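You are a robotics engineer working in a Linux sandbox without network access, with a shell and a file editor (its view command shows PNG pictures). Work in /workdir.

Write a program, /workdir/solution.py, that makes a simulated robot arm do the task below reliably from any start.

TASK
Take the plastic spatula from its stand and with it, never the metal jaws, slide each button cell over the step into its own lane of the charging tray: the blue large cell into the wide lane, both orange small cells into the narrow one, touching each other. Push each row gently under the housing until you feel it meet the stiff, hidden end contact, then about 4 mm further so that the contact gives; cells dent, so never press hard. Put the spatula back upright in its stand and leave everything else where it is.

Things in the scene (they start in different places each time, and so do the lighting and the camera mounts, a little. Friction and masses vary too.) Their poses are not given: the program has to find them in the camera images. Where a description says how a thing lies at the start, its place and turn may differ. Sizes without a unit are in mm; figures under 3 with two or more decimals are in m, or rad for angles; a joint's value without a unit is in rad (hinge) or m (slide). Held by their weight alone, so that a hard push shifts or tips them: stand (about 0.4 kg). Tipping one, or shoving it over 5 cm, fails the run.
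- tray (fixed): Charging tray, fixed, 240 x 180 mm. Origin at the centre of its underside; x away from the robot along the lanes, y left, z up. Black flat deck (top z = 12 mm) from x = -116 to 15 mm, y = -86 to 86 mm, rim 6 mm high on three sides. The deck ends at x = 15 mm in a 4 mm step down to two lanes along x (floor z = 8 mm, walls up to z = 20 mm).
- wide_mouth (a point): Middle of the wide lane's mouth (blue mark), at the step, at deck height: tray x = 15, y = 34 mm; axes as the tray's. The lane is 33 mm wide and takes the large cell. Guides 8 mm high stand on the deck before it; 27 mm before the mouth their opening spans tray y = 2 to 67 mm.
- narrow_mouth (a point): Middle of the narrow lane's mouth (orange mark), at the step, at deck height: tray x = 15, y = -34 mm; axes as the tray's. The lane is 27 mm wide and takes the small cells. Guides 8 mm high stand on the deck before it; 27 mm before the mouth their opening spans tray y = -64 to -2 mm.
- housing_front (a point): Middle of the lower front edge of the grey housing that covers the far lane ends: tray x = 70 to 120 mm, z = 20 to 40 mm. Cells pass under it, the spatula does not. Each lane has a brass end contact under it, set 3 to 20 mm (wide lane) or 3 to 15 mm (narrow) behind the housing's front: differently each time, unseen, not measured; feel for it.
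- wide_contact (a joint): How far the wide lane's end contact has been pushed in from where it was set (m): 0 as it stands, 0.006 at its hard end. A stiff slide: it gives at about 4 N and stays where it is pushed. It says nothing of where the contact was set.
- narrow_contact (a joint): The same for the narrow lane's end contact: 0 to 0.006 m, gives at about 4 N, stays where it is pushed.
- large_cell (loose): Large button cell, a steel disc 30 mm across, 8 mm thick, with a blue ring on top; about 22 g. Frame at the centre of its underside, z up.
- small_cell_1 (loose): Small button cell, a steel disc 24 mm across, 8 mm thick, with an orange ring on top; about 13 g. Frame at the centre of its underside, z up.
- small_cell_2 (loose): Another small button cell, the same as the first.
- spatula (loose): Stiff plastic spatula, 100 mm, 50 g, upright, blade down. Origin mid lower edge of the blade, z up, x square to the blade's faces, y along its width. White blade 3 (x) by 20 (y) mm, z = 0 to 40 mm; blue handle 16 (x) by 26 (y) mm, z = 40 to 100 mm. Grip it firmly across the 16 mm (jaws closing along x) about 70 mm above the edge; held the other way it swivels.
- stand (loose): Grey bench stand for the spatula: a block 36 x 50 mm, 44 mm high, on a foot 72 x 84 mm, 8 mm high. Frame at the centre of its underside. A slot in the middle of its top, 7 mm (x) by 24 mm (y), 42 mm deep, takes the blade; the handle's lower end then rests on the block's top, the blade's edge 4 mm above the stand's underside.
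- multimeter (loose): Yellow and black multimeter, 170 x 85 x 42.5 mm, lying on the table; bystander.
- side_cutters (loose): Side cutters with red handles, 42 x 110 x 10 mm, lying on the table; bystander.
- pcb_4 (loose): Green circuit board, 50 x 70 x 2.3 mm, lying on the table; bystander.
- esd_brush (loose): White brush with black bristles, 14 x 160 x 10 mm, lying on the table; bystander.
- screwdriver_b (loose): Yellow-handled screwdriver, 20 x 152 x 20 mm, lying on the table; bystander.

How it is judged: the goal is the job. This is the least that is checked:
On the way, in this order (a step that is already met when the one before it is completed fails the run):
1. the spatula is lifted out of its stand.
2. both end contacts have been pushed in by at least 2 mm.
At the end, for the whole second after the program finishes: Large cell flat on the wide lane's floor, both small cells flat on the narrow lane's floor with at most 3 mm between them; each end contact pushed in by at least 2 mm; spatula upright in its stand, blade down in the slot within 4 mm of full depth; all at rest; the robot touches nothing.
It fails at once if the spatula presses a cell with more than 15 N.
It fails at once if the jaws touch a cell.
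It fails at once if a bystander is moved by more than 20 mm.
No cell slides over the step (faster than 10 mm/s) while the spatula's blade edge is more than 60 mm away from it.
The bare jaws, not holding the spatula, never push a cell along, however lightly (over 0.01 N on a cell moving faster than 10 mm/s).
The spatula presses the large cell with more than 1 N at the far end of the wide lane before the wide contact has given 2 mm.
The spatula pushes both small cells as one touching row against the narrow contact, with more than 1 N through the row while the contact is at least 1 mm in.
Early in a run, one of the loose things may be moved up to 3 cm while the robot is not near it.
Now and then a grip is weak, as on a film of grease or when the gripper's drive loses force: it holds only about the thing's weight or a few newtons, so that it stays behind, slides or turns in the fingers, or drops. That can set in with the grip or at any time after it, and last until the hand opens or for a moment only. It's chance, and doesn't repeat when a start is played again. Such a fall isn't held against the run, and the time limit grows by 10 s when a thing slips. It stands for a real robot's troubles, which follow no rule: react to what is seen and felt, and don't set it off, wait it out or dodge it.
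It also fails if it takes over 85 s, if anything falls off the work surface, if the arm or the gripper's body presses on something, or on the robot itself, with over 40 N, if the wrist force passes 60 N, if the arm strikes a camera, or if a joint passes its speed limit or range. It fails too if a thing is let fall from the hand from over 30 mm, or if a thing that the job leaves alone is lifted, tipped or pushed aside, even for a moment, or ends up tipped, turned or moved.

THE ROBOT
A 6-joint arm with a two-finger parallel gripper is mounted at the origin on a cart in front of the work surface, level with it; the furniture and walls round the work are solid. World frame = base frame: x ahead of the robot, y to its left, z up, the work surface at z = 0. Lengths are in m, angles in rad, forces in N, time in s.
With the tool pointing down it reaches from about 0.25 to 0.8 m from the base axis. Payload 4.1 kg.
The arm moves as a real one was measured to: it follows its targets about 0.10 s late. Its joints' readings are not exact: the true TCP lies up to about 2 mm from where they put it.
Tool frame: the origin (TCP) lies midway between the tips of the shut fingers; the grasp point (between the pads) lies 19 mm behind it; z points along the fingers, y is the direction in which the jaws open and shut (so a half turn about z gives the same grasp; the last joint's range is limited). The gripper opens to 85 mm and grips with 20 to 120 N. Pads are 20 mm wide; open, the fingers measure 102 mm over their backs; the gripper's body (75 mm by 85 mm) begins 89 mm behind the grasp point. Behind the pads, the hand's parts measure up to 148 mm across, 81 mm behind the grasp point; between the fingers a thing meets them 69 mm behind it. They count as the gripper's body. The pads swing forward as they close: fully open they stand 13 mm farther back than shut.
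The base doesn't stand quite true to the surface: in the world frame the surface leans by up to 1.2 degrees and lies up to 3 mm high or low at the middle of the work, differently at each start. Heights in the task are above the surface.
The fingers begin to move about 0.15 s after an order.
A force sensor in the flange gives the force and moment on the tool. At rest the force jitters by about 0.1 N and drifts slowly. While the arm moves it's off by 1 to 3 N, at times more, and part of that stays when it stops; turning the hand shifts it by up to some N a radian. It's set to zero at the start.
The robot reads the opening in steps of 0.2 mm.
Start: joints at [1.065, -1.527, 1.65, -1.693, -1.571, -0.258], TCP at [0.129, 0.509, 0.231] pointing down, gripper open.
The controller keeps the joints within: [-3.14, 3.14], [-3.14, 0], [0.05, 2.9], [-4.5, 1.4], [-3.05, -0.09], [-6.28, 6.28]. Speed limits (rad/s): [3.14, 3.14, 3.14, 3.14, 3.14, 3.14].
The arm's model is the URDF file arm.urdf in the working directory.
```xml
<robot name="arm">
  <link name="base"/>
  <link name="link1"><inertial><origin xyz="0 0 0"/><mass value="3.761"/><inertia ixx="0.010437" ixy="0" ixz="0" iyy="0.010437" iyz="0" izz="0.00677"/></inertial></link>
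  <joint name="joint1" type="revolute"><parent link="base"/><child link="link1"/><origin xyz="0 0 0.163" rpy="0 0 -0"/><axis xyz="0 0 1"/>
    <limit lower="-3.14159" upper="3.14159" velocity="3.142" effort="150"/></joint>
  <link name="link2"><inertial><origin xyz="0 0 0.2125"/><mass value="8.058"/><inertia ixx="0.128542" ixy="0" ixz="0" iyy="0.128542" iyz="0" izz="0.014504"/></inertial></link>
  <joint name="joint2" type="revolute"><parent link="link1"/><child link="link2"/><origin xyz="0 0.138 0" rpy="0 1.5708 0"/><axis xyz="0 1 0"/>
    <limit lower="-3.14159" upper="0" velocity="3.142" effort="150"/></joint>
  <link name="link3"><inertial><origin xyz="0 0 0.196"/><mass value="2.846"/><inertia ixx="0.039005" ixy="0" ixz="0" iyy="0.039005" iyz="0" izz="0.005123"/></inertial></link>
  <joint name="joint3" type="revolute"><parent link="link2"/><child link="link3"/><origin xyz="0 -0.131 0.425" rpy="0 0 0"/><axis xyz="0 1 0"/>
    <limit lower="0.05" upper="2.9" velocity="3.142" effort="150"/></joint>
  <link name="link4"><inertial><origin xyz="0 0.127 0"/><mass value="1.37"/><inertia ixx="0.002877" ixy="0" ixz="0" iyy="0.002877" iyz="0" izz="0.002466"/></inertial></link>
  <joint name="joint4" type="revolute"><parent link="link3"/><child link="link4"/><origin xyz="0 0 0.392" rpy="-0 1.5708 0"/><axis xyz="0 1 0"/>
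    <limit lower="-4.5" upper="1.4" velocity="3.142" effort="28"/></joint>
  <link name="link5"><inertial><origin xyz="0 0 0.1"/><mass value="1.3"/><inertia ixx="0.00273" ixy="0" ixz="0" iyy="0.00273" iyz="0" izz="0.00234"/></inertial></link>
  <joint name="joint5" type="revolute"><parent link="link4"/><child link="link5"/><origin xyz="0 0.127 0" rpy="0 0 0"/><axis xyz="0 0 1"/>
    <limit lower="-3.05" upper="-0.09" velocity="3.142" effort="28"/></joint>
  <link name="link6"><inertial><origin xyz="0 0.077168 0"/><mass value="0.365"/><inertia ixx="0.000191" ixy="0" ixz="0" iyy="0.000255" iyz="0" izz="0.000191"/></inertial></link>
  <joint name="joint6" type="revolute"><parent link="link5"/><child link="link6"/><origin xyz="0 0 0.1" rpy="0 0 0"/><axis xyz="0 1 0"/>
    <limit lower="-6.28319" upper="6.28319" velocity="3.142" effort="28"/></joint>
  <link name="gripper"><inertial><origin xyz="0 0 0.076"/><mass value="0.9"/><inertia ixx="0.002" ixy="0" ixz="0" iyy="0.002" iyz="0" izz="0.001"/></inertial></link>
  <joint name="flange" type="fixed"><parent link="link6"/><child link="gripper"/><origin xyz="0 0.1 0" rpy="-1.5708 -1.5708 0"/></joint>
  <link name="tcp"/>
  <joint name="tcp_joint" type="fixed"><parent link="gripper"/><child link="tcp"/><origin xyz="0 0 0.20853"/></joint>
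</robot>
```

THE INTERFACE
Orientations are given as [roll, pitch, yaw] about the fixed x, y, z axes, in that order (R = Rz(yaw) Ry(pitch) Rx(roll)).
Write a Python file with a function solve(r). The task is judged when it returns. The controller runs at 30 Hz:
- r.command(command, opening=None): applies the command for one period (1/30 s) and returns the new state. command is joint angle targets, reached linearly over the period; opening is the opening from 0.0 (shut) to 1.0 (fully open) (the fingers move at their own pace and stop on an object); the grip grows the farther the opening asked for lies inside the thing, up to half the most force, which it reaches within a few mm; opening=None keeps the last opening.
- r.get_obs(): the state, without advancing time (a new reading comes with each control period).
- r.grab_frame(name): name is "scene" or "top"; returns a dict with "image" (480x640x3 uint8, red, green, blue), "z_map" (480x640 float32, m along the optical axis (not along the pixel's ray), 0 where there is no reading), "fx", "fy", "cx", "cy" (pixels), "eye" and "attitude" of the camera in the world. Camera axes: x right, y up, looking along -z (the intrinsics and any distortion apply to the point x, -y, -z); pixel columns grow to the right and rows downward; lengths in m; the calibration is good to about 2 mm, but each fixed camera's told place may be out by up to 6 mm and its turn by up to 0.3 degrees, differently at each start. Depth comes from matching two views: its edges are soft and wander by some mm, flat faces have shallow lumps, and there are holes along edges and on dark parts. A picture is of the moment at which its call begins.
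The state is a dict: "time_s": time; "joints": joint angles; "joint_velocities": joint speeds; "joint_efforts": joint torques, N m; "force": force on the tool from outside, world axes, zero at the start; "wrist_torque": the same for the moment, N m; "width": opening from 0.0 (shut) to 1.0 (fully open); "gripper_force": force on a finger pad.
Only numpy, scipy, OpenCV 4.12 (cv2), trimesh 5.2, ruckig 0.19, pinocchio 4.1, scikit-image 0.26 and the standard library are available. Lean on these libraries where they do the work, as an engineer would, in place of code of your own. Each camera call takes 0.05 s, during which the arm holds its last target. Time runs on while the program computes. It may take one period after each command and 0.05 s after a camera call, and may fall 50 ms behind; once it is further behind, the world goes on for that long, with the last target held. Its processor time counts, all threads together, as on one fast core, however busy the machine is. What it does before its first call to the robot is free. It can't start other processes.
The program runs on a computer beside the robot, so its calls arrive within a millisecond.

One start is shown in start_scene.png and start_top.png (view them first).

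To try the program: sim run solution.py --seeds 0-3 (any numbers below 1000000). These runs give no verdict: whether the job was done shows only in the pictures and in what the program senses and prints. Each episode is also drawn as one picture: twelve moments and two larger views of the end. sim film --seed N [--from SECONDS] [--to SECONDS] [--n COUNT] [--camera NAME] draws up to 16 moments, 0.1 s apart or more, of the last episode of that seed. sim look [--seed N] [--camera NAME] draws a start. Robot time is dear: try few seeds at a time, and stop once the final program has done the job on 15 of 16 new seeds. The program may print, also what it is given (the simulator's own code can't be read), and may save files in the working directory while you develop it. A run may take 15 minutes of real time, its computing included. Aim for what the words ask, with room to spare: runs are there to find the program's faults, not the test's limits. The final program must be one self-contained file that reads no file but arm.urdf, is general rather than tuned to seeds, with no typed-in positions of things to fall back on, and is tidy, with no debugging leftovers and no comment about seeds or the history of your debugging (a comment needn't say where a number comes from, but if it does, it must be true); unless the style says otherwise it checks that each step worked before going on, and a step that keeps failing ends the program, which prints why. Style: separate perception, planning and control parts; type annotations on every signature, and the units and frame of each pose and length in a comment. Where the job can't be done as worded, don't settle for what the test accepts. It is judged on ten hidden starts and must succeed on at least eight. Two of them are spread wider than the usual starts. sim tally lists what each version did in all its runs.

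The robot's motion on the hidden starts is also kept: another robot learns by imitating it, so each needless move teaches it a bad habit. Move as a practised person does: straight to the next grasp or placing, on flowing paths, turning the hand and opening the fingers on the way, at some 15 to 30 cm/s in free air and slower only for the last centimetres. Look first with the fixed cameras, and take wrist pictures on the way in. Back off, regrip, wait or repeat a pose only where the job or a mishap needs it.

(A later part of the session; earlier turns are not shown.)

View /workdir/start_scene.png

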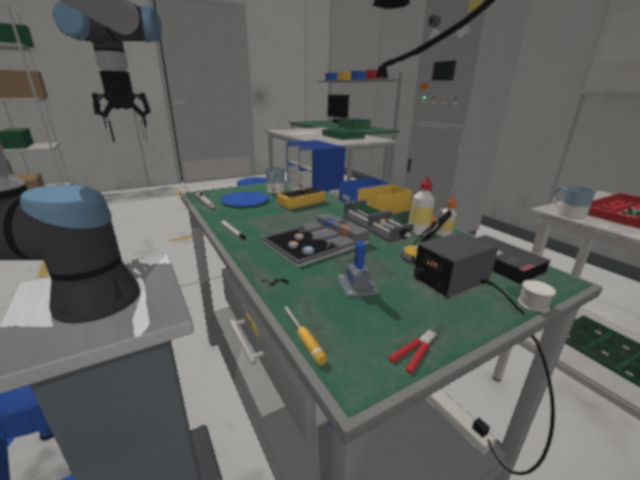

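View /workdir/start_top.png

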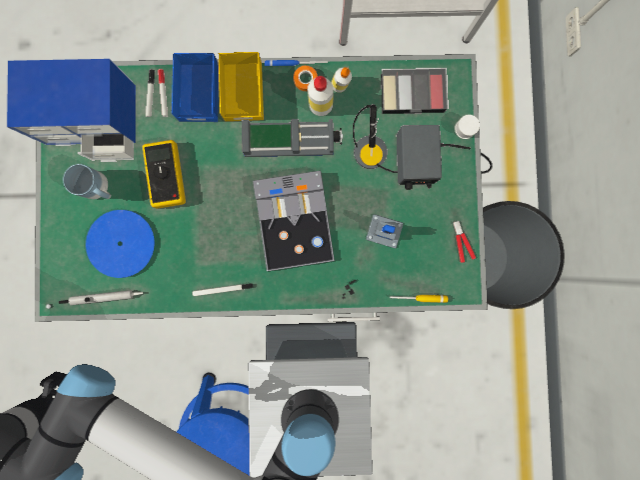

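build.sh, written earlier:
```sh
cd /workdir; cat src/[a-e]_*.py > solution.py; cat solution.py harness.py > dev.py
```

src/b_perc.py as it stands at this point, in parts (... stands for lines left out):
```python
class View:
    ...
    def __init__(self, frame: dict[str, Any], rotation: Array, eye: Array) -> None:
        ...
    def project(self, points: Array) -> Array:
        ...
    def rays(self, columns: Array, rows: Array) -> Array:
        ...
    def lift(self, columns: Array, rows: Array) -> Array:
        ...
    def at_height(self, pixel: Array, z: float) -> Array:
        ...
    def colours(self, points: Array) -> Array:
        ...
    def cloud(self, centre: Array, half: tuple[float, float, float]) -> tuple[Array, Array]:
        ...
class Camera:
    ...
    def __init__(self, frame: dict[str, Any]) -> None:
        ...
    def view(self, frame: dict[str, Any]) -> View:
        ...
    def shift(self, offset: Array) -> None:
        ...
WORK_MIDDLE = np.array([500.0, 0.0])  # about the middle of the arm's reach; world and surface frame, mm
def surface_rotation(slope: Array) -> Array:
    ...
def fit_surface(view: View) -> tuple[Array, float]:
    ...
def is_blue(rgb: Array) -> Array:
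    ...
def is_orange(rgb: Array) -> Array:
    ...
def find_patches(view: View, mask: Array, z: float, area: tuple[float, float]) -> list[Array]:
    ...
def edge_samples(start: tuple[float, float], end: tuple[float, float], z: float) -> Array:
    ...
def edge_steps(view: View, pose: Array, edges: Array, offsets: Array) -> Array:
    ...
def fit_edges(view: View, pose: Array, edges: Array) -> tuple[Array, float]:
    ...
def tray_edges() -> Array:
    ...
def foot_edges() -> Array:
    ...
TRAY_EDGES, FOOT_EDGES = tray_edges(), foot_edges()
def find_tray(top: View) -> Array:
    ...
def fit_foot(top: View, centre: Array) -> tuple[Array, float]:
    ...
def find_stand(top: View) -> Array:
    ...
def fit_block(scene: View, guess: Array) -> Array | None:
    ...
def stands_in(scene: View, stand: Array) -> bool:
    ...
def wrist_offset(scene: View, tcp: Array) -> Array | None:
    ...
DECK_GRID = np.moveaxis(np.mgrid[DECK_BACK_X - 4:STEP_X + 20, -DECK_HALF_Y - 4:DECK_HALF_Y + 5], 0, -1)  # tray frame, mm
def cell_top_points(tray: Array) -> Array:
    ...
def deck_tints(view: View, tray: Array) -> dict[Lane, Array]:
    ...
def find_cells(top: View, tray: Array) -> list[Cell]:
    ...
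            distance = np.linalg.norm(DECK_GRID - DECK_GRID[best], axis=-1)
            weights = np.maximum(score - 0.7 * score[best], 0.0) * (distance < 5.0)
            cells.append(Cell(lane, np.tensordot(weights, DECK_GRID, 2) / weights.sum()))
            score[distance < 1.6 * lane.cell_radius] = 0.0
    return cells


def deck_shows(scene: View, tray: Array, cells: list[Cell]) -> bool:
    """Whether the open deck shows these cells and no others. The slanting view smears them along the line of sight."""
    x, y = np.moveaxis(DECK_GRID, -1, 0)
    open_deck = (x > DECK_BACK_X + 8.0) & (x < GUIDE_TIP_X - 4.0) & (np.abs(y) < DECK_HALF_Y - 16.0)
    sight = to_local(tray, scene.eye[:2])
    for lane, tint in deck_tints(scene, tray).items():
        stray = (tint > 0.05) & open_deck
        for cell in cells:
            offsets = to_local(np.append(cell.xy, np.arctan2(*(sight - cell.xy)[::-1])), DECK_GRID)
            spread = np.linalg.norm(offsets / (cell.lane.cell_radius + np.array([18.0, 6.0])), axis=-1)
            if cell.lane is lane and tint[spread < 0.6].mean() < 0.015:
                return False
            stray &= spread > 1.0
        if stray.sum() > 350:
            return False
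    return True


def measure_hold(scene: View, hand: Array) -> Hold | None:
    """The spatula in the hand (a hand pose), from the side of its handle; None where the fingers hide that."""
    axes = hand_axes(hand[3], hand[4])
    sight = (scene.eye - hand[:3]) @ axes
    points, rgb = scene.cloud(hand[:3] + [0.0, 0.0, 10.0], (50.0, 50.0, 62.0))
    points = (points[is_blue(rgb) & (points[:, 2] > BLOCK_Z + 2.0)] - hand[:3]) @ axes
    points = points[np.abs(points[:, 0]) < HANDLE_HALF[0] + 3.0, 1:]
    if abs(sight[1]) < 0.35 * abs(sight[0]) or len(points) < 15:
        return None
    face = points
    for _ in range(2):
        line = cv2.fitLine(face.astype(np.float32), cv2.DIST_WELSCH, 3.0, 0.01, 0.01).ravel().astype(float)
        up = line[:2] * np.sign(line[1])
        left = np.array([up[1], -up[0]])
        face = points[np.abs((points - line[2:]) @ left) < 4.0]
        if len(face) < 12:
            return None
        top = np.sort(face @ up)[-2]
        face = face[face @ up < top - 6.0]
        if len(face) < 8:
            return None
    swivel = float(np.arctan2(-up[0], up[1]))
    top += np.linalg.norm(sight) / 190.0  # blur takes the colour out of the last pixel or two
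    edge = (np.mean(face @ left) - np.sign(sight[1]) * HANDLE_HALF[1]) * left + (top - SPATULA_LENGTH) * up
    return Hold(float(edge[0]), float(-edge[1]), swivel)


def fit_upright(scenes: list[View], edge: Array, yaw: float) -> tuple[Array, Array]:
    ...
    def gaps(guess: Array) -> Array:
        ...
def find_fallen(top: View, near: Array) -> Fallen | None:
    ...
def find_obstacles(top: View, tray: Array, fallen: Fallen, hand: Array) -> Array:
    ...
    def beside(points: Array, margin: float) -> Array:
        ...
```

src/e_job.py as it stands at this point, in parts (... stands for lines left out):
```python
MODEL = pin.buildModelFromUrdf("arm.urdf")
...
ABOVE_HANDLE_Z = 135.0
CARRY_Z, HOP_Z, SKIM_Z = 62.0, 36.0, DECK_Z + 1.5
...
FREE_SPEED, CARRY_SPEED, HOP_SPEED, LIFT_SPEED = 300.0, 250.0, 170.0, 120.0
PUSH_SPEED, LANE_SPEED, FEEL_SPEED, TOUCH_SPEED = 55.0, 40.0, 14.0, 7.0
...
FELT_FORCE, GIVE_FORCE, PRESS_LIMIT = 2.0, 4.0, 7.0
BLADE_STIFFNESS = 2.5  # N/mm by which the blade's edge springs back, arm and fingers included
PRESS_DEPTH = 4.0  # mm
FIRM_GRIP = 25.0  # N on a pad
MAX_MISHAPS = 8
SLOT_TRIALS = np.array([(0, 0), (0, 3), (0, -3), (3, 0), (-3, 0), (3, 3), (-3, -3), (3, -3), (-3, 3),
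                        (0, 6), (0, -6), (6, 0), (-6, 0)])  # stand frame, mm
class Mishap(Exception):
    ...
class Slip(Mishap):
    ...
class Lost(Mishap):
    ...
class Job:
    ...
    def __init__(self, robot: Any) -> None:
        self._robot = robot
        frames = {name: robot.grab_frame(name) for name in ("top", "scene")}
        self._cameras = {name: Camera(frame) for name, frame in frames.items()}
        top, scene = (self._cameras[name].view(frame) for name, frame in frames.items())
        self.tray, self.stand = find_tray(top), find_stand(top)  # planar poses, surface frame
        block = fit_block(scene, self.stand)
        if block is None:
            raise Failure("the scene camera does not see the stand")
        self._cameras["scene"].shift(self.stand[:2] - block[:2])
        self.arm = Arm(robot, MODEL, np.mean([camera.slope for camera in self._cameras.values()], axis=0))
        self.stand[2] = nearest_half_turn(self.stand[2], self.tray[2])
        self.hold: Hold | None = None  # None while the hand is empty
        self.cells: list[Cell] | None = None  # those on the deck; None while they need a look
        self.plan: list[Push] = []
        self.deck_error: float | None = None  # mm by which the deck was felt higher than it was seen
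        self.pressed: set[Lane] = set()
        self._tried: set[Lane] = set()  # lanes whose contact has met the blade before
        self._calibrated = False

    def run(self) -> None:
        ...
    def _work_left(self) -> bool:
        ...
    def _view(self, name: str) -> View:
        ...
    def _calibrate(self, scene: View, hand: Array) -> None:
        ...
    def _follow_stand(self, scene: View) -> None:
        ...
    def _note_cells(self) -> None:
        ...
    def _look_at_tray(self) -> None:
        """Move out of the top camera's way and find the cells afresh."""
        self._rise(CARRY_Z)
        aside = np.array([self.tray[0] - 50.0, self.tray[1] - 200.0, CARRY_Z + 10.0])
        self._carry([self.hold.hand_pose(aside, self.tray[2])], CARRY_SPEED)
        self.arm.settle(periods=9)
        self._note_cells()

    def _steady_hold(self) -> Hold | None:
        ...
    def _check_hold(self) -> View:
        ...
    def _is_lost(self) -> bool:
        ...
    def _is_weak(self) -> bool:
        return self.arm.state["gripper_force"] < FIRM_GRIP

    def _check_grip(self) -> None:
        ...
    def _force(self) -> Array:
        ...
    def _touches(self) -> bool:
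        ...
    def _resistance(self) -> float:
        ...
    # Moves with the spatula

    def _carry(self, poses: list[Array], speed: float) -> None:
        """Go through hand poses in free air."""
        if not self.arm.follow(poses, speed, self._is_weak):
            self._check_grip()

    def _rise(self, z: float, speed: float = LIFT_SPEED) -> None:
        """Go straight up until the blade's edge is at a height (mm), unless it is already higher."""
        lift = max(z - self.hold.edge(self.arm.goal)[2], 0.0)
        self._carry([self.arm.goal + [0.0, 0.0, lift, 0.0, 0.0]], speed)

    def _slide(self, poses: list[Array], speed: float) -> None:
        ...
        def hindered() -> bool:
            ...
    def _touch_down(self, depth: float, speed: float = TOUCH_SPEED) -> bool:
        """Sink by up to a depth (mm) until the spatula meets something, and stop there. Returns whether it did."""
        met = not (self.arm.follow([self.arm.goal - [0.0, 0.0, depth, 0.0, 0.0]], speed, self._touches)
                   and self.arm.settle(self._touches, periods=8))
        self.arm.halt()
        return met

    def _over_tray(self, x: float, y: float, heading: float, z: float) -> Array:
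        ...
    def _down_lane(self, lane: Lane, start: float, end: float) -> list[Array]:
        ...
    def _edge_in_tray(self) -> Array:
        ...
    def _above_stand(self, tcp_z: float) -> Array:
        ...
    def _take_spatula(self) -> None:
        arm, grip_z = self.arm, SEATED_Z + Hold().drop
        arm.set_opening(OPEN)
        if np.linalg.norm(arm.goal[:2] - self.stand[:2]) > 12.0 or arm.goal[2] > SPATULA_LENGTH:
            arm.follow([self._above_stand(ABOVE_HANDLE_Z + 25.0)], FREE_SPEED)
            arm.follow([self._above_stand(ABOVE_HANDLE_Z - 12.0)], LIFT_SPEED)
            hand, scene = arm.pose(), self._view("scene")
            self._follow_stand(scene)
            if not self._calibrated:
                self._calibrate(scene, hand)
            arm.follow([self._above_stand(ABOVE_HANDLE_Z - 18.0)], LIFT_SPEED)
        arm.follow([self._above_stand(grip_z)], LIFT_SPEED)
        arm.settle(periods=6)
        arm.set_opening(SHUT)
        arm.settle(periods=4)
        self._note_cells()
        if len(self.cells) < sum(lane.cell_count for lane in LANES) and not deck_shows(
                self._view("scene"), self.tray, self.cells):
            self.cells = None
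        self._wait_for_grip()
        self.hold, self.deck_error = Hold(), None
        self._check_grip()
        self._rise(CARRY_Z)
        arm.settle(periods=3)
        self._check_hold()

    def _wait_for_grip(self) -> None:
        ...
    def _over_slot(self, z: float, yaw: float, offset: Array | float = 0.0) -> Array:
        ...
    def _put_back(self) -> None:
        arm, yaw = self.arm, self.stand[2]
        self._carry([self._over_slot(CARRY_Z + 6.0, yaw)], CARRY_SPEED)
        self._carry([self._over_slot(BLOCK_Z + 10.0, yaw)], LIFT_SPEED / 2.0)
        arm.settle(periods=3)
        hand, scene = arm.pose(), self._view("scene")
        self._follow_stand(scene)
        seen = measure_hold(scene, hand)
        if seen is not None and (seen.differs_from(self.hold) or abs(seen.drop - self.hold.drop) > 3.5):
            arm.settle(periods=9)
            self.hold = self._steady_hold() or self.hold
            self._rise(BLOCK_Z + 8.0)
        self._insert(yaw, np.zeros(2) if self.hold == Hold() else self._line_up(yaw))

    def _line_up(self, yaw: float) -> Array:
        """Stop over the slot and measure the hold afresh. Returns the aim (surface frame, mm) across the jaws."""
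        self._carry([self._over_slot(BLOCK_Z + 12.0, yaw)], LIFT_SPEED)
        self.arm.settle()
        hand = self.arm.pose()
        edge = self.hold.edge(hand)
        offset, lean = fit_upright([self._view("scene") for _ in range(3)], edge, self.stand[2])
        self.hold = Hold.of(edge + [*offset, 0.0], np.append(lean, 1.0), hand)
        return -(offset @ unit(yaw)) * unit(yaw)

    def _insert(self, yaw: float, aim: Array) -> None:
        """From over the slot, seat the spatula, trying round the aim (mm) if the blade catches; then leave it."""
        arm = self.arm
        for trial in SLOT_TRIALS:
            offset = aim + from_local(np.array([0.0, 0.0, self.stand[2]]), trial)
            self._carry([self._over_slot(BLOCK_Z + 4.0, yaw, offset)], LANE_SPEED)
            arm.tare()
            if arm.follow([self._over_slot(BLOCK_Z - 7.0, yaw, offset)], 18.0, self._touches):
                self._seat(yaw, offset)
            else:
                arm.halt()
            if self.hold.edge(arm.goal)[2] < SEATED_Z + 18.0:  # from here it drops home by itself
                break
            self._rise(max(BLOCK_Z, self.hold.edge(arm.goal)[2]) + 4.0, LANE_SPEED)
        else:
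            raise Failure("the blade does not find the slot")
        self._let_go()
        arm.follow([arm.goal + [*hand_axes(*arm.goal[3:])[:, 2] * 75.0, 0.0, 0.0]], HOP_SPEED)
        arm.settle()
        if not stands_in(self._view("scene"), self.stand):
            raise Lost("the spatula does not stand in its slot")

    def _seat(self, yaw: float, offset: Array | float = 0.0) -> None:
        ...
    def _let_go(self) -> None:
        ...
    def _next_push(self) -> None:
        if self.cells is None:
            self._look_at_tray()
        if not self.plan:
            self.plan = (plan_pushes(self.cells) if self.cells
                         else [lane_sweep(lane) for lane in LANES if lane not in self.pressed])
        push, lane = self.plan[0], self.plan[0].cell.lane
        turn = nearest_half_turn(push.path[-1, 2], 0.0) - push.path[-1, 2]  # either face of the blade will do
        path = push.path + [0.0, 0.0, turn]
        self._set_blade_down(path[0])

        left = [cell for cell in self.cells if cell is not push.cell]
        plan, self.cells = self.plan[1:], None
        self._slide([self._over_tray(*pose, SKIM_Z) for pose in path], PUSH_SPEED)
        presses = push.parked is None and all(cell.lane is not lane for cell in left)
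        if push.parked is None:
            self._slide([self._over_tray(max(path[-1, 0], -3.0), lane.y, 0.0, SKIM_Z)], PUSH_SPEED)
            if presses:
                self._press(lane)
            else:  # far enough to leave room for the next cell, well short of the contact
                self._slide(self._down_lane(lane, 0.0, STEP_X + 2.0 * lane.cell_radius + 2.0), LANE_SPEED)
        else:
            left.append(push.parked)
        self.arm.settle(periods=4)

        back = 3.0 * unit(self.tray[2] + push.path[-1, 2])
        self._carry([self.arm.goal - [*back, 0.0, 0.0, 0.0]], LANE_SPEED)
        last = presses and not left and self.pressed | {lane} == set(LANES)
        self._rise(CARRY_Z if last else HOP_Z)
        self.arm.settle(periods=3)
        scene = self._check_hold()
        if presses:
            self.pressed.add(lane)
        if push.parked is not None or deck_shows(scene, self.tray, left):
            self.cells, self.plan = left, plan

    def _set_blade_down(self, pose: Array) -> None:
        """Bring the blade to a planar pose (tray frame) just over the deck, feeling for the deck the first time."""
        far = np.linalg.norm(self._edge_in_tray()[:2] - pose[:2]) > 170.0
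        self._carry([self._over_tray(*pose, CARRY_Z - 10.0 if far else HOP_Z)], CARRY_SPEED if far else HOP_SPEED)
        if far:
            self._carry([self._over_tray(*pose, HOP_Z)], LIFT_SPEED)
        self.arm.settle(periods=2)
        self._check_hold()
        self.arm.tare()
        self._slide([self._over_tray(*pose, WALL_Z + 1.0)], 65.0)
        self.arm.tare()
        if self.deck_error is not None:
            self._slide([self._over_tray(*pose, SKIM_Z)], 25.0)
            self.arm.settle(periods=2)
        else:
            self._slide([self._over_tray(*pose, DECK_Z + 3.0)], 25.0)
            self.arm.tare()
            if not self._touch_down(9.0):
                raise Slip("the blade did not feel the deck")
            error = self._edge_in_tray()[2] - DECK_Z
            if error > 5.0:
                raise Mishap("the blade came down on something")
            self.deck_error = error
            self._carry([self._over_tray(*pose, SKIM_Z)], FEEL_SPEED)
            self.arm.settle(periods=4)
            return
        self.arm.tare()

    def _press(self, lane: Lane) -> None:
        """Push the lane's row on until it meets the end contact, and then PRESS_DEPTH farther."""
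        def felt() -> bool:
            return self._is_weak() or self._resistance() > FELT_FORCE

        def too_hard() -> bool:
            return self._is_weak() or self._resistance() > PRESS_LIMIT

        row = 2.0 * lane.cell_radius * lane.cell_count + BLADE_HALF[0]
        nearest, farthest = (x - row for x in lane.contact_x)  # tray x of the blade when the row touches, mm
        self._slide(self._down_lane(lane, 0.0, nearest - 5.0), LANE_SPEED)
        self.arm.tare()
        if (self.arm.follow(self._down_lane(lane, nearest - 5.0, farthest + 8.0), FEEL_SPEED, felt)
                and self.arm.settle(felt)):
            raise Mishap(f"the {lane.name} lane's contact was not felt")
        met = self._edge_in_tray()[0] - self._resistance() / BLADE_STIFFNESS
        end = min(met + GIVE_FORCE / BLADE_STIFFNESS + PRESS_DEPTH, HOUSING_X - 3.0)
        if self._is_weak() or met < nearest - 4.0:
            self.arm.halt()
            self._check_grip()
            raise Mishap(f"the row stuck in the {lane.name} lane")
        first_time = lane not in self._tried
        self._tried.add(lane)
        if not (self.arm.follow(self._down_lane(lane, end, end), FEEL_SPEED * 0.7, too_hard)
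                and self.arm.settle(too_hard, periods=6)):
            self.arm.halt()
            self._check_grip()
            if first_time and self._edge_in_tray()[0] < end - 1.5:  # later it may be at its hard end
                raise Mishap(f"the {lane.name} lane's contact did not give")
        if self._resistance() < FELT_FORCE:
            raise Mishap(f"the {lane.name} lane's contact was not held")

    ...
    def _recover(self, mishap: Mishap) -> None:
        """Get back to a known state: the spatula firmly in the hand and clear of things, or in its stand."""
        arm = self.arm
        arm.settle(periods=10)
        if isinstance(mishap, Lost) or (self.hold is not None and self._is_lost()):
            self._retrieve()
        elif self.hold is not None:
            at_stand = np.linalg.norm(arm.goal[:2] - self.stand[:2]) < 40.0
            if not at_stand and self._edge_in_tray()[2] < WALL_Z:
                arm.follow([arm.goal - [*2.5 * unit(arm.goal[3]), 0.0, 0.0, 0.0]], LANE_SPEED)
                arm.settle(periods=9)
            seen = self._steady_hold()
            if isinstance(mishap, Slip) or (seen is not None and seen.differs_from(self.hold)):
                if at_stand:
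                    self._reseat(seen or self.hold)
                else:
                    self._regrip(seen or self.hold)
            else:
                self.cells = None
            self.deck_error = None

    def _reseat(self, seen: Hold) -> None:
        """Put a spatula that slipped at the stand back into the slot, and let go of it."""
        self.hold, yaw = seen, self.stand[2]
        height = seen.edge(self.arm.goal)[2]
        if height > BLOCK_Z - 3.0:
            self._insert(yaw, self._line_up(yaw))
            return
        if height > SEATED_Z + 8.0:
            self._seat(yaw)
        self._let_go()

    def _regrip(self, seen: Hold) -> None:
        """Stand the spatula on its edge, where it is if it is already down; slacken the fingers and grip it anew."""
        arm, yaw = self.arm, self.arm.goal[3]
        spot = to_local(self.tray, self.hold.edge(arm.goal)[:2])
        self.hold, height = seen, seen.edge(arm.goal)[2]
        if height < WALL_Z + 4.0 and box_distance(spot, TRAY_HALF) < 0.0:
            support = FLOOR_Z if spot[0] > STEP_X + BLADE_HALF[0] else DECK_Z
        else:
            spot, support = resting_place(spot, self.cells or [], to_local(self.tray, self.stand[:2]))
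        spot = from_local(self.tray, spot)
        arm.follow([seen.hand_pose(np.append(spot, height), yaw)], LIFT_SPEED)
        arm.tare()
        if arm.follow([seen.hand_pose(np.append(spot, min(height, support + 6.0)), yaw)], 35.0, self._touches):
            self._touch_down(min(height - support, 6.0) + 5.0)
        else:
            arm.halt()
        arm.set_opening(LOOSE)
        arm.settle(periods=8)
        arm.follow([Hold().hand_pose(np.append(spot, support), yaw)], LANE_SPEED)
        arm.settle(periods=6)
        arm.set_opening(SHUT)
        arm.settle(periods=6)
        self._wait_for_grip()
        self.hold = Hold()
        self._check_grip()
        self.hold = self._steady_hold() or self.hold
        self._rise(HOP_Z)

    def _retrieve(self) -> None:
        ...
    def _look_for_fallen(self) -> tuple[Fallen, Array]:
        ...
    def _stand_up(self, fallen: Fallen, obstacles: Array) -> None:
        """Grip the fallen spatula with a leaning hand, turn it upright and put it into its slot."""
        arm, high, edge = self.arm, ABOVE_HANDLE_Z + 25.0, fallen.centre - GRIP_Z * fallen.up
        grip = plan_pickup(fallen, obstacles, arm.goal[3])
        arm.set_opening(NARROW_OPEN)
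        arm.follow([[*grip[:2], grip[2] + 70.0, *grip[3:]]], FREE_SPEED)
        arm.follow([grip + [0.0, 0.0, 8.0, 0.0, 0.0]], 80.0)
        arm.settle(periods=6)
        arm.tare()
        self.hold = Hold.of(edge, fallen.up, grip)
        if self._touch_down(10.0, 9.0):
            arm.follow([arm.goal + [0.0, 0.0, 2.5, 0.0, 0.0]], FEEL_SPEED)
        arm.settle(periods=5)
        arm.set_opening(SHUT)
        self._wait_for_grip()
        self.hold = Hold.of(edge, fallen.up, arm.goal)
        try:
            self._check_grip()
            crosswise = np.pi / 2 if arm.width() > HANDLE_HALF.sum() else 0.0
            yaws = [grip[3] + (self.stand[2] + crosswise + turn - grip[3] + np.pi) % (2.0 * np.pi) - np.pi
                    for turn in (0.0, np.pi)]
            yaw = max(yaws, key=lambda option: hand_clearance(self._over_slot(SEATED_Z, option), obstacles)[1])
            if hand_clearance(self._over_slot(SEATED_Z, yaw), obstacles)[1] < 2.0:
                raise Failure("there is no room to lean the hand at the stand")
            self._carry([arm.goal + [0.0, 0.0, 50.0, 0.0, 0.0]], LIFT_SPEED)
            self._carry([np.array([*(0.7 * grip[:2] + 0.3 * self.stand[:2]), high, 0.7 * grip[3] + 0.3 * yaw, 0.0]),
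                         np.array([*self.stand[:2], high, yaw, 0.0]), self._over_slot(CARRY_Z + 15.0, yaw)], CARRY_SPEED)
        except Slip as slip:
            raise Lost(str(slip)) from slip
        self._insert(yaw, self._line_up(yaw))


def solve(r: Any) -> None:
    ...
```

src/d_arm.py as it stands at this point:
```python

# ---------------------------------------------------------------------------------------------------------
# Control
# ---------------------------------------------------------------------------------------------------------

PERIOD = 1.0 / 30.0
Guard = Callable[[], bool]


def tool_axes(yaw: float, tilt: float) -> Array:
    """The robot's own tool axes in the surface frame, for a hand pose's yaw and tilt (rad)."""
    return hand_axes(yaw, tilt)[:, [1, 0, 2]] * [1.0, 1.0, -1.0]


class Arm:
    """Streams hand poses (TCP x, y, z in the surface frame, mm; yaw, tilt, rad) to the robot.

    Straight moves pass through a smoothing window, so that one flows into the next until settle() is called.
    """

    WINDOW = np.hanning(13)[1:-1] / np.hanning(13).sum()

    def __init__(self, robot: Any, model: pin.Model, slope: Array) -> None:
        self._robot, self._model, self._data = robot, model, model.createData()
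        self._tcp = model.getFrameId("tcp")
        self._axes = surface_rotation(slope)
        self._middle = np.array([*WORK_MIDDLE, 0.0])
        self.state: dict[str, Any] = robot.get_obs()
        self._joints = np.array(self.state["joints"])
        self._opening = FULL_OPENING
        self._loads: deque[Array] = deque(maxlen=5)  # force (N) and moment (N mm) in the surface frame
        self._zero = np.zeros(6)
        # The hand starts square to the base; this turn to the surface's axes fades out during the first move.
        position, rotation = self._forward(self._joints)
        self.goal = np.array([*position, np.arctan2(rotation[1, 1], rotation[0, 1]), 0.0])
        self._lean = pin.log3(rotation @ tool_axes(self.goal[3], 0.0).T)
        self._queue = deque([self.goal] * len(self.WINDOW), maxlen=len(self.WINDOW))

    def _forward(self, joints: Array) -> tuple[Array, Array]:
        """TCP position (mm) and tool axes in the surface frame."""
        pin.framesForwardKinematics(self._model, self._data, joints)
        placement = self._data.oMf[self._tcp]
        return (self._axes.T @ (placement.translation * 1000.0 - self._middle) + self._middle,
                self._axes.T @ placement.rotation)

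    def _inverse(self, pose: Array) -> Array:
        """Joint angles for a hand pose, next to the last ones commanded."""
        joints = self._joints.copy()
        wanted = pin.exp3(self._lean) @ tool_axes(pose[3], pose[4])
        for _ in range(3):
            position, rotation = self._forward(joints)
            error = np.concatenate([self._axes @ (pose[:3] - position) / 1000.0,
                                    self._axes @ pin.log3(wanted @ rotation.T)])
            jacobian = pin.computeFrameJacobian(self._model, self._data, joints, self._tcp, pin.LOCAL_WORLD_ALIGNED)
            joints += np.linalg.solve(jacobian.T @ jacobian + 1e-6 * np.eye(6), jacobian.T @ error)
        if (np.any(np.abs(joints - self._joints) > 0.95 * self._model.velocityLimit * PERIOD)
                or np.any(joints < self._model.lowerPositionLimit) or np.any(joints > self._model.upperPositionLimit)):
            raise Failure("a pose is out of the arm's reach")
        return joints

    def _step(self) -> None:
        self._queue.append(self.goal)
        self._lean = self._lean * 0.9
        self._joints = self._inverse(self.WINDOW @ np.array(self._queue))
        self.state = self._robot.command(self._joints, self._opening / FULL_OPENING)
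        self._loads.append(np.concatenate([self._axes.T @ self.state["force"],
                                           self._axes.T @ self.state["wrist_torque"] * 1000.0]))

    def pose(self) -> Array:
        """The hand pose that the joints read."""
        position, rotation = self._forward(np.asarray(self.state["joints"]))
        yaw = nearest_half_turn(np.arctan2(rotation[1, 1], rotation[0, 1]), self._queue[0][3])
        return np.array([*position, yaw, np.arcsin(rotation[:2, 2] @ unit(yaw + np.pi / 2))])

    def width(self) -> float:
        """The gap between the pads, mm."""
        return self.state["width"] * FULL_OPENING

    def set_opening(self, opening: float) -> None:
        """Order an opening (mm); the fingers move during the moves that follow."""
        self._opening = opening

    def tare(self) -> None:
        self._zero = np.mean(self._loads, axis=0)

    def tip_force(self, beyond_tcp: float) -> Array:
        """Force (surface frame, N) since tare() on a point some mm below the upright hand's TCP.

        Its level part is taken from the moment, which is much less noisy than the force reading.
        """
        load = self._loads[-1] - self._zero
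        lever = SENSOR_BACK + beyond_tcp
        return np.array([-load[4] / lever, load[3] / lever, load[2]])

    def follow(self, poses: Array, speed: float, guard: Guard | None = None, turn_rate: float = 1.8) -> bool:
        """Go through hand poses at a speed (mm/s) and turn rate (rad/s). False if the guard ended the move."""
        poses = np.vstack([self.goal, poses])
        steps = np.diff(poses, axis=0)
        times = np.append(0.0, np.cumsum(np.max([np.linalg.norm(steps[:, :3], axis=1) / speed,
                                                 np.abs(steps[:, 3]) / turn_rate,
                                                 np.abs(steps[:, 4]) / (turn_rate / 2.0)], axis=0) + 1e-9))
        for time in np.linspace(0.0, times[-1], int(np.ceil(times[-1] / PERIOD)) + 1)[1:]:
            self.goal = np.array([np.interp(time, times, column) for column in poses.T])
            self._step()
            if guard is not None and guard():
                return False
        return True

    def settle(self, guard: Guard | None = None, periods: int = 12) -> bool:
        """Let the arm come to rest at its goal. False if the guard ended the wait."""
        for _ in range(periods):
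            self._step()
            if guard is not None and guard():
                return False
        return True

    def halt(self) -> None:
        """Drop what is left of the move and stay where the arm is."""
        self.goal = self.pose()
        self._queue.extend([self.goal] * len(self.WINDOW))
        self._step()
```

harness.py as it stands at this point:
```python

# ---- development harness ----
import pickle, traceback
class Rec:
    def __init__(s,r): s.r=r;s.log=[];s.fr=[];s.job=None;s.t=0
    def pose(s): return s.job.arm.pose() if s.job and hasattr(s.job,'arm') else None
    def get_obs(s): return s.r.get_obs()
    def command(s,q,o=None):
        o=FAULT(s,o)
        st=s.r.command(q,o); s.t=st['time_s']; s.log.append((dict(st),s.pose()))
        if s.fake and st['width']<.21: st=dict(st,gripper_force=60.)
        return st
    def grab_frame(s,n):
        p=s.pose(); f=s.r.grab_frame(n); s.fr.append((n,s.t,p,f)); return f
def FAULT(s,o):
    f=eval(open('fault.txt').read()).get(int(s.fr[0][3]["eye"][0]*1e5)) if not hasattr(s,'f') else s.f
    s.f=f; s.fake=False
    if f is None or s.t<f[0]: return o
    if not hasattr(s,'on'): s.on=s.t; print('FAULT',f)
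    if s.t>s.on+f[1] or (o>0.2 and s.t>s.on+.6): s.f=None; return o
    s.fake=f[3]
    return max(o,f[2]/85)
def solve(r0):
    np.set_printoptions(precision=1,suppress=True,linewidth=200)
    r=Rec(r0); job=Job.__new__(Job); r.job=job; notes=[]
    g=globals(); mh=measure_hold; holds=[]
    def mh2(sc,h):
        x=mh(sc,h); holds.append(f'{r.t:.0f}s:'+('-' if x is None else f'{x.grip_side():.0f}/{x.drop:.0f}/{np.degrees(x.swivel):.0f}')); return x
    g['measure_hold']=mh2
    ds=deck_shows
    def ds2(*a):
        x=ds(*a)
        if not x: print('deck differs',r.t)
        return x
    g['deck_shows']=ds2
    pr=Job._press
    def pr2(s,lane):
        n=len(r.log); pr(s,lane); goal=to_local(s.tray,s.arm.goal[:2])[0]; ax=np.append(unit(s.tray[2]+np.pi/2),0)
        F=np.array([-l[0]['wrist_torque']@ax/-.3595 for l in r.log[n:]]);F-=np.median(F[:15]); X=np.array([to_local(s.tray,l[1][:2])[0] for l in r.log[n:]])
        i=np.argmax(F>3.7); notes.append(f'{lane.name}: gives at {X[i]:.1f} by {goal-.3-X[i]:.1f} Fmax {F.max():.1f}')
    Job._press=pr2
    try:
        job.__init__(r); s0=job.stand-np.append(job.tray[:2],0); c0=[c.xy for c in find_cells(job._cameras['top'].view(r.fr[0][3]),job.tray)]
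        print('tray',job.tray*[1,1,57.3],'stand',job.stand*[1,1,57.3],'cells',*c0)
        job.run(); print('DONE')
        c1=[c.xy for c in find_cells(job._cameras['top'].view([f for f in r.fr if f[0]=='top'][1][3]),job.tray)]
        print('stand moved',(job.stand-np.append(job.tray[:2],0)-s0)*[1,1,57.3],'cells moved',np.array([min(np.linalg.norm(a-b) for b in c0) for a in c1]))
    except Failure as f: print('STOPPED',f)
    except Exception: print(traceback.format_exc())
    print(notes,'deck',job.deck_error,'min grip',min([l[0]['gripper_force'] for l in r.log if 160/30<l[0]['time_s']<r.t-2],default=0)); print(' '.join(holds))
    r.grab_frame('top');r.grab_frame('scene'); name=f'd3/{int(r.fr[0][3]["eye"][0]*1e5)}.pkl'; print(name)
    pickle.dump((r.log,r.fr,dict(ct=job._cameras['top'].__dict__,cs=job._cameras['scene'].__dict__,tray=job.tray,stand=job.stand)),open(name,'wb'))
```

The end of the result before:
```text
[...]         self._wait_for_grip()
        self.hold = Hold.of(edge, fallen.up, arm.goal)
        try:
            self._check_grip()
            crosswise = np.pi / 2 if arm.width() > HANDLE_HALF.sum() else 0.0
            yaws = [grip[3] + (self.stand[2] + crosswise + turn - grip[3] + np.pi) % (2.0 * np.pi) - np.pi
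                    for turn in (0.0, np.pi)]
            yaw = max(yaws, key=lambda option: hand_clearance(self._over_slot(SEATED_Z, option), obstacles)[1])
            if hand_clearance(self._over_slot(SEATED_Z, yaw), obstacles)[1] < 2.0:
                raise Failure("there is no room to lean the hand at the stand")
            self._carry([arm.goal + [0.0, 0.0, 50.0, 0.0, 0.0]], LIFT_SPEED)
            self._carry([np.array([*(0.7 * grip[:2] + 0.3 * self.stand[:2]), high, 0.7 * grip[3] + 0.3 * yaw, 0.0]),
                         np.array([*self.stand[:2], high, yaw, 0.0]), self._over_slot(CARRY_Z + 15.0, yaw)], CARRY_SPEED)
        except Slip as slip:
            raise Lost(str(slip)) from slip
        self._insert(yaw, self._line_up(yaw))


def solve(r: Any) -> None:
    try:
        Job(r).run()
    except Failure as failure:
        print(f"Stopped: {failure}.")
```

```bash
cd /workdir; python - <<'E'
p='src/b_perc.py';s=open(p).read()
a=s.index("def deck_shows");b=s.index("def measure_hold")
s=s[:a]+'''def smear(scene: View, tray: Array, cell: Cell) -> Array:
    """Distance over DECK_GRID from a cell: 1 at the rim of its image, which the slanting view draws out."""
    sight = to_local(tray, scene.eye[:2]) - cell.xy
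    offsets = to_local(np.append(cell.xy, np.arctan2(sight[1], sight[0])), DECK_GRID)
    return np.linalg.norm(offsets / (cell.lane.cell_radius + np.array([18.0, 6.0])), axis=-1)


def cell_shows(scene: View, tray: Array, cell: Cell) -> bool:
    """Whether a cell is still about where it was."""
    return deck_tints(scene, tray)[cell.lane][smear(scene, tray, cell) < 0.6].mean() > 0.015


def deck_shows(scene: View, tray: Array, cells: list[Cell]) -> bool:
    """Whether the open deck shows these cells and no others."""
    x, y = np.moveaxis(DECK_GRID, -1, 0)
    bare = (x > DECK_BACK_X + 8.0) & (x < GUIDE_TIP_X - 4.0) & (np.abs(y) < DECK_HALF_Y - 16.0)
    for cell in cells:
        bare &= smear(scene, tray, cell) > 1.0
    return (all(np.sum(tint[bare] > 0.05) < 350 for tint in deck_tints(scene, tray).values())
            and all(cell_shows(scene, tray, cell) for cell in cells))


'''+s[b:]
open(p,'w').write(s)
p='src/e_job.py';s=open(p).read()
def rep(a,b):
    global s
    assert s.count(a)==1,(s.count(a),a); s=s.replace(a,b)
rep('''        return self.arm.state["gripper_force"] < FIRM_GRIP''','''        return self._is_lost() or self.arm.state["gripper_force"] < FIRM_GRIP''')
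rep('''        lift = max(z - self.hold.edge(self.arm.goal)[2], 0.0)
        self._carry([self.arm.goal + [0.0, 0.0, lift, 0.0, 0.0]], speed)''','''        lift = z - self.hold.edge(self.arm.goal)[2]
        if lift > 0.1:
            self._carry([raised(self.arm.goal, lift)], LIFT_SPEED)''')
rep("def _rise(self, z: float, speed: float = LIFT_SPEED)","def _rise(self, z: float)")
rep("self.arm.goal - [0.0, 0.0, depth, 0.0, 0.0]","raised(self.arm.goal, -depth)")
rep("grip + [0.0, 0.0, 8.0, 0.0, 0.0]","raised(grip, 8.0)")
rep("[[*grip[:2], grip[2] + 70.0, *grip[3:]]]","[raised(grip, 70.0)]")
rep("arm.goal + [0.0, 0.0, 2.5, 0.0, 0.0]","raised(arm.goal, 2.5)")
rep("arm.goal + [0.0, 0.0, 50.0, 0.0, 0.0]","raised(arm.goal, 50.0)")
rep('''        self._carry([self._over_slot(BLOCK_Z + 12.0, yaw)], LIFT_SPEED)''','''        self.arm.follow([self._over_slot(BLOCK_Z + 12.0, yaw)], LIFT_SPEED)''')
rep('''            self._carry([self._over_slot(BLOCK_Z + 4.0, yaw, offset)], LANE_SPEED)''','''            arm.follow([self._over_slot(BLOCK_Z + 4.0, yaw, offset)], LANE_SPEED)''')
rep('''            if self.hold.edge(arm.goal)[2] < SEATED_Z + 18.0:  # from here it drops home by itself
                break
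            self._rise(max(BLOCK_Z, self.hold.edge(arm.goal)[2]) + 4.0, LANE_SPEED)''','''            height = self.hold.edge(arm.goal)[2]
            if height < SEATED_Z + 18.0:  # from here it drops home by itself
                break
            arm.follow([raised(arm.goal, max(BLOCK_Z - height, 0.0) + 4.0)], LANE_SPEED)''')
rep('''        self._carry([self._over_slot(CARRY_Z + 6.0, yaw)], CARRY_SPEED)
        self._carry([self._over_slot(BLOCK_Z + 10.0, yaw)], LIFT_SPEED / 2.0)''','''        self._rise(CARRY_Z)
        self._carry([self._over_slot(CARRY_Z + 6.0, yaw)], CARRY_SPEED)
        arm.follow([self._over_slot(BLOCK_Z + 10.0, yaw)], LIFT_SPEED / 2.0)''')
rep('''            self._rise(BLOCK_Z + 8.0)
''','')
rep('''        if np.linalg.norm(arm.goal[:2] - self.stand[:2]) > 12.0 or arm.goal[2] > SPATULA_LENGTH:
            arm.follow([self._above_stand(ABOVE_HANDLE_Z + 25.0)], FREE_SPEED)
''','''        if np.linalg.norm(arm.goal[:2] - self.stand[:2]) > 12.0:
            arm.follow([self._above_stand(ABOVE_HANDLE_Z + 25.0)], FREE_SPEED)
        if arm.goal[2] > SEATED_Z + SPATULA_LENGTH + 10.0:
''')
rep('''        self._set_blade_down(path[0])
''','''        self._go_over(path[0])
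        scene = self._check_hold()
        if not self._looked_aside and push.cell in self.cells and not cell_shows(scene, self.tray, push.cell):
            raise Mishap("a cell is no longer where it was")
        self._set_blade_down(path[0])
''')
a=s.index("    def _set_blade_down");b=s.index("    def _press")
s=s[:a]+'''    def _go_over(self, pose: Array) -> None:
        """Bring the blade to a planar pose (tray frame), clear above the cells."""
        if box_distance(self._edge_in_tray()[:2], TRAY_HALF) > 0.0:
            self._carry([self._over_tray(*pose, CARRY_Z - 10.0)], CARRY_SPEED)
            self._carry([self._over_tray(*pose, HOP_Z)], LIFT_SPEED)
        else:
            self._carry([self._over_tray(*pose, HOP_Z)], HOP_SPEED)
        self.arm.settle(periods=2)

    def _set_blade_down(self, pose: Array) -> None:
        """Lower the blade at a planar pose (tray frame) to just over the deck, feeling for the deck after a new grip."""
        self.arm.tare()
        self._slide([self._over_tray(*pose, WALL_Z + 1.0)], 65.0)
        if self.deck_error is None:
            self._slide([self._over_tray(*pose, DECK_Z + 3.0)], 25.0)
            self.arm.tare()
            if not self._touch_down(9.0):
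                raise Slip("the blade did not feel the deck")
            error = self._edge_in_tray()[2] - DECK_Z
            if error > 5.0:
                raise Mishap("the blade came down on something")
            self.deck_error = error
            self._carry([self._over_tray(*pose, SKIM_Z)], FEEL_SPEED)
            self.arm.settle(periods=5)
        else:
            self._slide([self._over_tray(*pose, SKIM_Z)], 25.0)
            self.arm.settle(periods=2)
            self.arm.tare()

'''+s[b:]
rep("        self._calibrated = False\n","        self._calibrated = False\n        self._looked_aside = False\n")
rep('''        self.arm.settle(periods=9)
        self._note_cells()
''','''        self.arm.settle(periods=9)
        self._note_cells()
        self._looked_aside = True
''')
a=s.index("            at_stand = np");b=s.index("    def _reseat")
s=s[:a]+'''            edge = self._edge_in_tray()
            if box_distance(edge[:2], TRAY_HALF) < 0.0 and edge[2] < WALL_Z:  # ease off whatever it is pushing
                arm.follow([arm.goal - [*2.5 * unit(arm.goal[3]), 0.0, 0.0, 0.0]], LANE_SPEED)
                arm.settle(periods=9)
            seen = self._steady_hold() or self.hold
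            edge = seen.edge(arm.goal)
            if not isinstance(mishap, Slip) and not seen.differs_from(self.hold):
                self.cells = None
            elif np.linalg.norm(edge[:2] - self.stand[:2]) < (40.0 if edge[2] > BLOCK_Z - 3.0 else 14.0):
                self._reseat(seen)
            else:
                self._regrip(seen)
            self.deck_error = None

'''+s[b:]
rep("        self._rise(HOP_Z)\n\n    def _retrieve","        self._rise(HOP_Z if support else CARRY_Z)\n\n    def _retrieve")
open(p,'w').write(s)
p='src/d_arm.py';s=open(p).read()
s=s.replace("class Arm:",'''def raised(hand: Array, lift: float) -> Array:
    """A hand pose moved straight up (mm)."""
    return hand + [0.0, 0.0, lift, 0.0, 0.0]


class Arm:''')
open(p,'w').write(s)
p='harness.py';s=open(p).read()
s=s.replace("    try:\n        job.__init__(r);","""    mx=dict(lat=0,z=0,touch=0); sl=Job._slide; fo=Job._force; flag=[0]
    def sl2(s,*a):
        flag[0]=1
        try: sl(s,*a)
        finally: flag[0]=0
    def fo2(s):
        f=fo(s)
        if flag[0]: mx['lat']=max(mx['lat'],round(float(np.hypot(*f[:2])),1)); mx['z']=max(mx['z'],round(float(f[2]),1))
        return f
    Job._slide=sl2; Job._force=fo2; notes.append(mx)
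    try:
        job.__init__(r);""").replace("        job.run(); print('DONE')","""        job.stand+=eval(open('fault.txt').read()).get(-int(r.fr[0][3]["eye"][0]*1e5),0)
        job.run(); print('DONE')""")
open(p,'w').write(s)
E
cat > fault.txt <<'E'
{39671:(5.5,.5,19,True),41842:(5.6,.5,19,True),37743:(5.7,99,15.75,False),37026:(25.9,99,15.75,False),-37026:[20,-22,.1],41407:(4.6,99,16.05,False),37314:(13.6,99,16.05,False)}
E
sh build.sh; sim run dev.py --seeds 0-5
```

```text
seed 0: ran (56.83 s, 0.07 s of it while the program computed)
  peaks (forces smoothed over 0.04 s; joint_speed as a share of its limit): {'wrist_N': 7.49, 'joint_speed': 0.74}
  printed:
    tray [535.1 192.2 -12.6] stand [ 489.1 -143.3    7.6] cells [-51.3  45.9] [-58.4   2.5] [-81.5 -46.6]
    FAULT (5.5, 0.5, 19, True)
    5.7 s: the grip has gone weak
    11.1 s: the spatula has left the fingers
    DONE
    stand moved [0. 0. 0.] cells moved [0. 0. 0.]
    [{'lat': 0.4, 'z': 1.0, 'touch': 0}, 'wide: gives at 56.3 by 4.3 Fmax 4.3', 'narrow: gives at 36.3 by 4.1 Fmax 4.3'] deck -0.8100716667133625 min grip 0.0
    5s:1/49/1 6s:- 6s:- 6s:- 30s:1/49/1 32s:-0/50/3 39s:-1/53/-0 40s:-0/52/5 44s:-1/52/-0 45s:-0/50/2 50s:-2/53/0 52s:1/50/2
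    d3/39671.pkl
seed 1: ran (56.16 s, 0.21 s of it while the program computed)
  peaks (forces smoothed over 0.04 s; joint_speed as a share of its limit): {'wrist_N': 9.53, 'joint_speed': 0.84}
  printed:
    tray [498.7 137.4  11.3] stand [ 446.3 -229.    -0.7] cells [-79.8 -45.7] [-50.8  -1. ] [-53.4  51.6]
    FAULT (5.6, 0.5, 19, True)
    5.8 s: the grip has gone weak
    11.2 s: the spatula has left the fingers
    DONE
    stand moved [0. 0. 0.] cells moved [0. 0. 0.]
    [{'lat': 0.4, 'z': 1.9, 'touch': 0}, 'wide: gives at 47.9 by 4.0 Fmax 4.2', 'narrow: gives at 29.9 by 4.0 Fmax 4.2'] deck -1.2237524009444627 min grip 0.0
    5s:0/50/1 6s:- 6s:- 6s:- 29s:-1/51/2 30s:-3/49/1 35s:-0/47/-1 36s:- 43s:-0/48/2 44s:-4/50/3 49s:-2/49/2 51s:-1/50/1
    d3/41842.pkl
seed 2: ran (35.35 s)
  peaks (forces smoothed over 0.04 s; joint_speed as a share of its limit): {'wrist_N': 9.11, 'joint_speed': 0.4}
  printed:
    tray [505.  107.  -10.6] stand [ 454.9 -202.2   17.9] cells [-60.3  46.8] [-73.2  -5.8] [-48.  -42.7]
    FAULT (5.7, 99, 15.75, False)
    5.9 s: the grip has gone weak
    DONE
    stand moved [ 0. -0.  0.] cells moved [0. 0. 0.]
    [{'lat': 0.4, 'z': 1.4, 'touch': 0}, 'wide: gives at 52.5 by 4.2 Fmax 4.2', 'narrow: gives at 33.6 by 4.1 Fmax 4.3'] deck 1.8214929523020302 min grip 0.0
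    5s:1/48/-1 6s:0/51/-0 6s:2/51/-1 6s:2/51/-1 10s:-1/49/5 10s:-1/49/-0 10s:-2/49/2 12s:-2/49/3 18s:-2/50/2 19s:-2/50/1 22s:-2/50/-4 23s:-2/52/4 29s:-0/50/-2 30s:0/50/0
    d3/37743.pkl
seed 3: ran (37.58 s, 0.06 s of it while the program computed)
  peaks (forces smoothed over 0.04 s; joint_speed as a share of its limit): {'wrist_N': 7.06, 'joint_speed': 0.62}
  printed:
    tray [468.5 146.    1.9] stand [ 432.  -187.    -9.2] cells [-53.6 -46.7] [-45.3  49.7] [-62.7  -4.4]
    FAULT (25.9, 99, 15.75, False)
    26.1 s: the grip has gone weak
    DONE
    stand moved [ 0.   0.3 -1. ] cells moved [0. 0. 0.]
    [{'lat': 0.4, 'z': 1.1, 'touch': 0}, 'narrow: gives at 31.3 by 4.3 Fmax 4.2', 'wide: gives at 45.6 by 4.1 Fmax 4.3'] deck None min grip 0.0
    5s:1/50/0 7s:-1/54/2 12s:1/54/1 13s:-0/51/2 18s:1/53/-1 19s:- 25s:0/53/1 26s:0/53/2 26s:-1/52/2 26s:-1/50/0 30s:1/48/-1 30s:1/49/-5 30s:0/51/-5 32s:2/51/-2
    d3/37026.pkl
seed 4: stopped at 38.12 s: the program stopped with an error, or used up its computing time (38.12 s)
  peaks (forces smoothed over 0.04 s; joint_speed as a share of its limit): {'wrist_N': 7.69, 'joint_speed': 0.42}
  printed:
    Traceback (most recent call last):
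      File "/workdir/dev.py", line 1523, in solve
        pickle.dump((r.log,r.fr,dict(ct=job._cameras['top'].__dict__,cs=job._cameras['scene'].__dict__,tray=job.tray,stand=job.stand)),open(name,'wb'))
        ~~~~~~~~~~~^^^^^^^^^^^^^^^^^^^^^^^^^^^^^^^^^^^^^^^^^^^^^^^^^^^^^^^^^^^^^^^^^^^^^^^^^^^^^^^^^^^^^^^^^^^^^^^^^^^^^^^^^^^^^^^^^^^^^^^^^^^^^^^^^^^^
    OSError: [Errno 27] File too large
    tray [536.5 174.3 -11. ] stand [ 494.  -131.9    7.3] cells [-65.3  47.2] [-51.9  -4.1] [-79.4 -46.5]
    FAULT (4.6, 99, 16.05, False)
    4.8 s: the grip has gone weak
    11.2 s: the blade did not feel the deck
    DONE
    stand moved [-0.  0.  0.] cells moved [0. 0. 0.]
    [{'lat': 0.4, 'z': 1.3, 'touch': 0}, 'wide: gives at 52.5 by 4.2 Fmax 4.2', 'narrow: gives at 29.4 by 4.0 Fmax 4.2'] deck -1.6771102075676296 min grip 0.0
    5s:9/107/-5 5s:11/107/-9 5s:12/108/-8 7s:0/50/-0 9s:-2/53/3 12s:-2/46/-3 12s:-2/46/-2 12s:-1/45/2 14s:-1/53/4 14s:-1/52/1 14s:-1/52/2 15s:-0/49/2 21s:-1/52/2 22s:-2/49/-2 26s:-1/49/1 27s:-2/53/-6 32s:-1/53/-3 34s:1/49/-1
    d3/41407.pkl
seed 5: ran (23.36 s, 0.07 s of it while the program computed)
  peaks (forces smoothed over 0.04 s; joint_speed as a share of its limit): {'wrist_N': 6.52, 'joint_speed': 0.59}
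  printed:
    tray [539.9 158.1  -5.7] stand [ 463.7 -205.3   17.1] cells [-65.5  -5.6] [-43.1  47.4] [-48.3 -47.6]
    FAULT (13.6, 99, 16.05, False)
    13.8 s: the grip has gone weak
    18.1 s: the spatula has left the fingers
    STOPPED the spatula lies where the jaws cannot get at it without touching something else
    [{'lat': 0.4, 'z': 0.6, 'touch': 0}, 'wide: gives at 43.3 by 4.1 Fmax 4.4'] deck 0.6063138278234135 min grip 0.0
    5s:0/52/3 7s:1/50/2 13s:-2/51/-1 14s:-3/51/-7 14s:-4/65/1 14s:-6/65/7 14s:-4/67/2
    d3/37314.pkl
seed 0 drawn, picture: /workdir/pics/film_36_0.png
seed 1 drawn, picture: /workdir/pics/film_36_1.png
seed 2 drawn, picture: /workdir/pics/film_36_2.png
seed 3 drawn, picture: /workdir/pics/film_36_3.png
seed 4 drawn, picture: /workdir/pics/film_36_4.png
seed 5 drawn, picture: /workdir/pics/film_36_5.png
6 run
```

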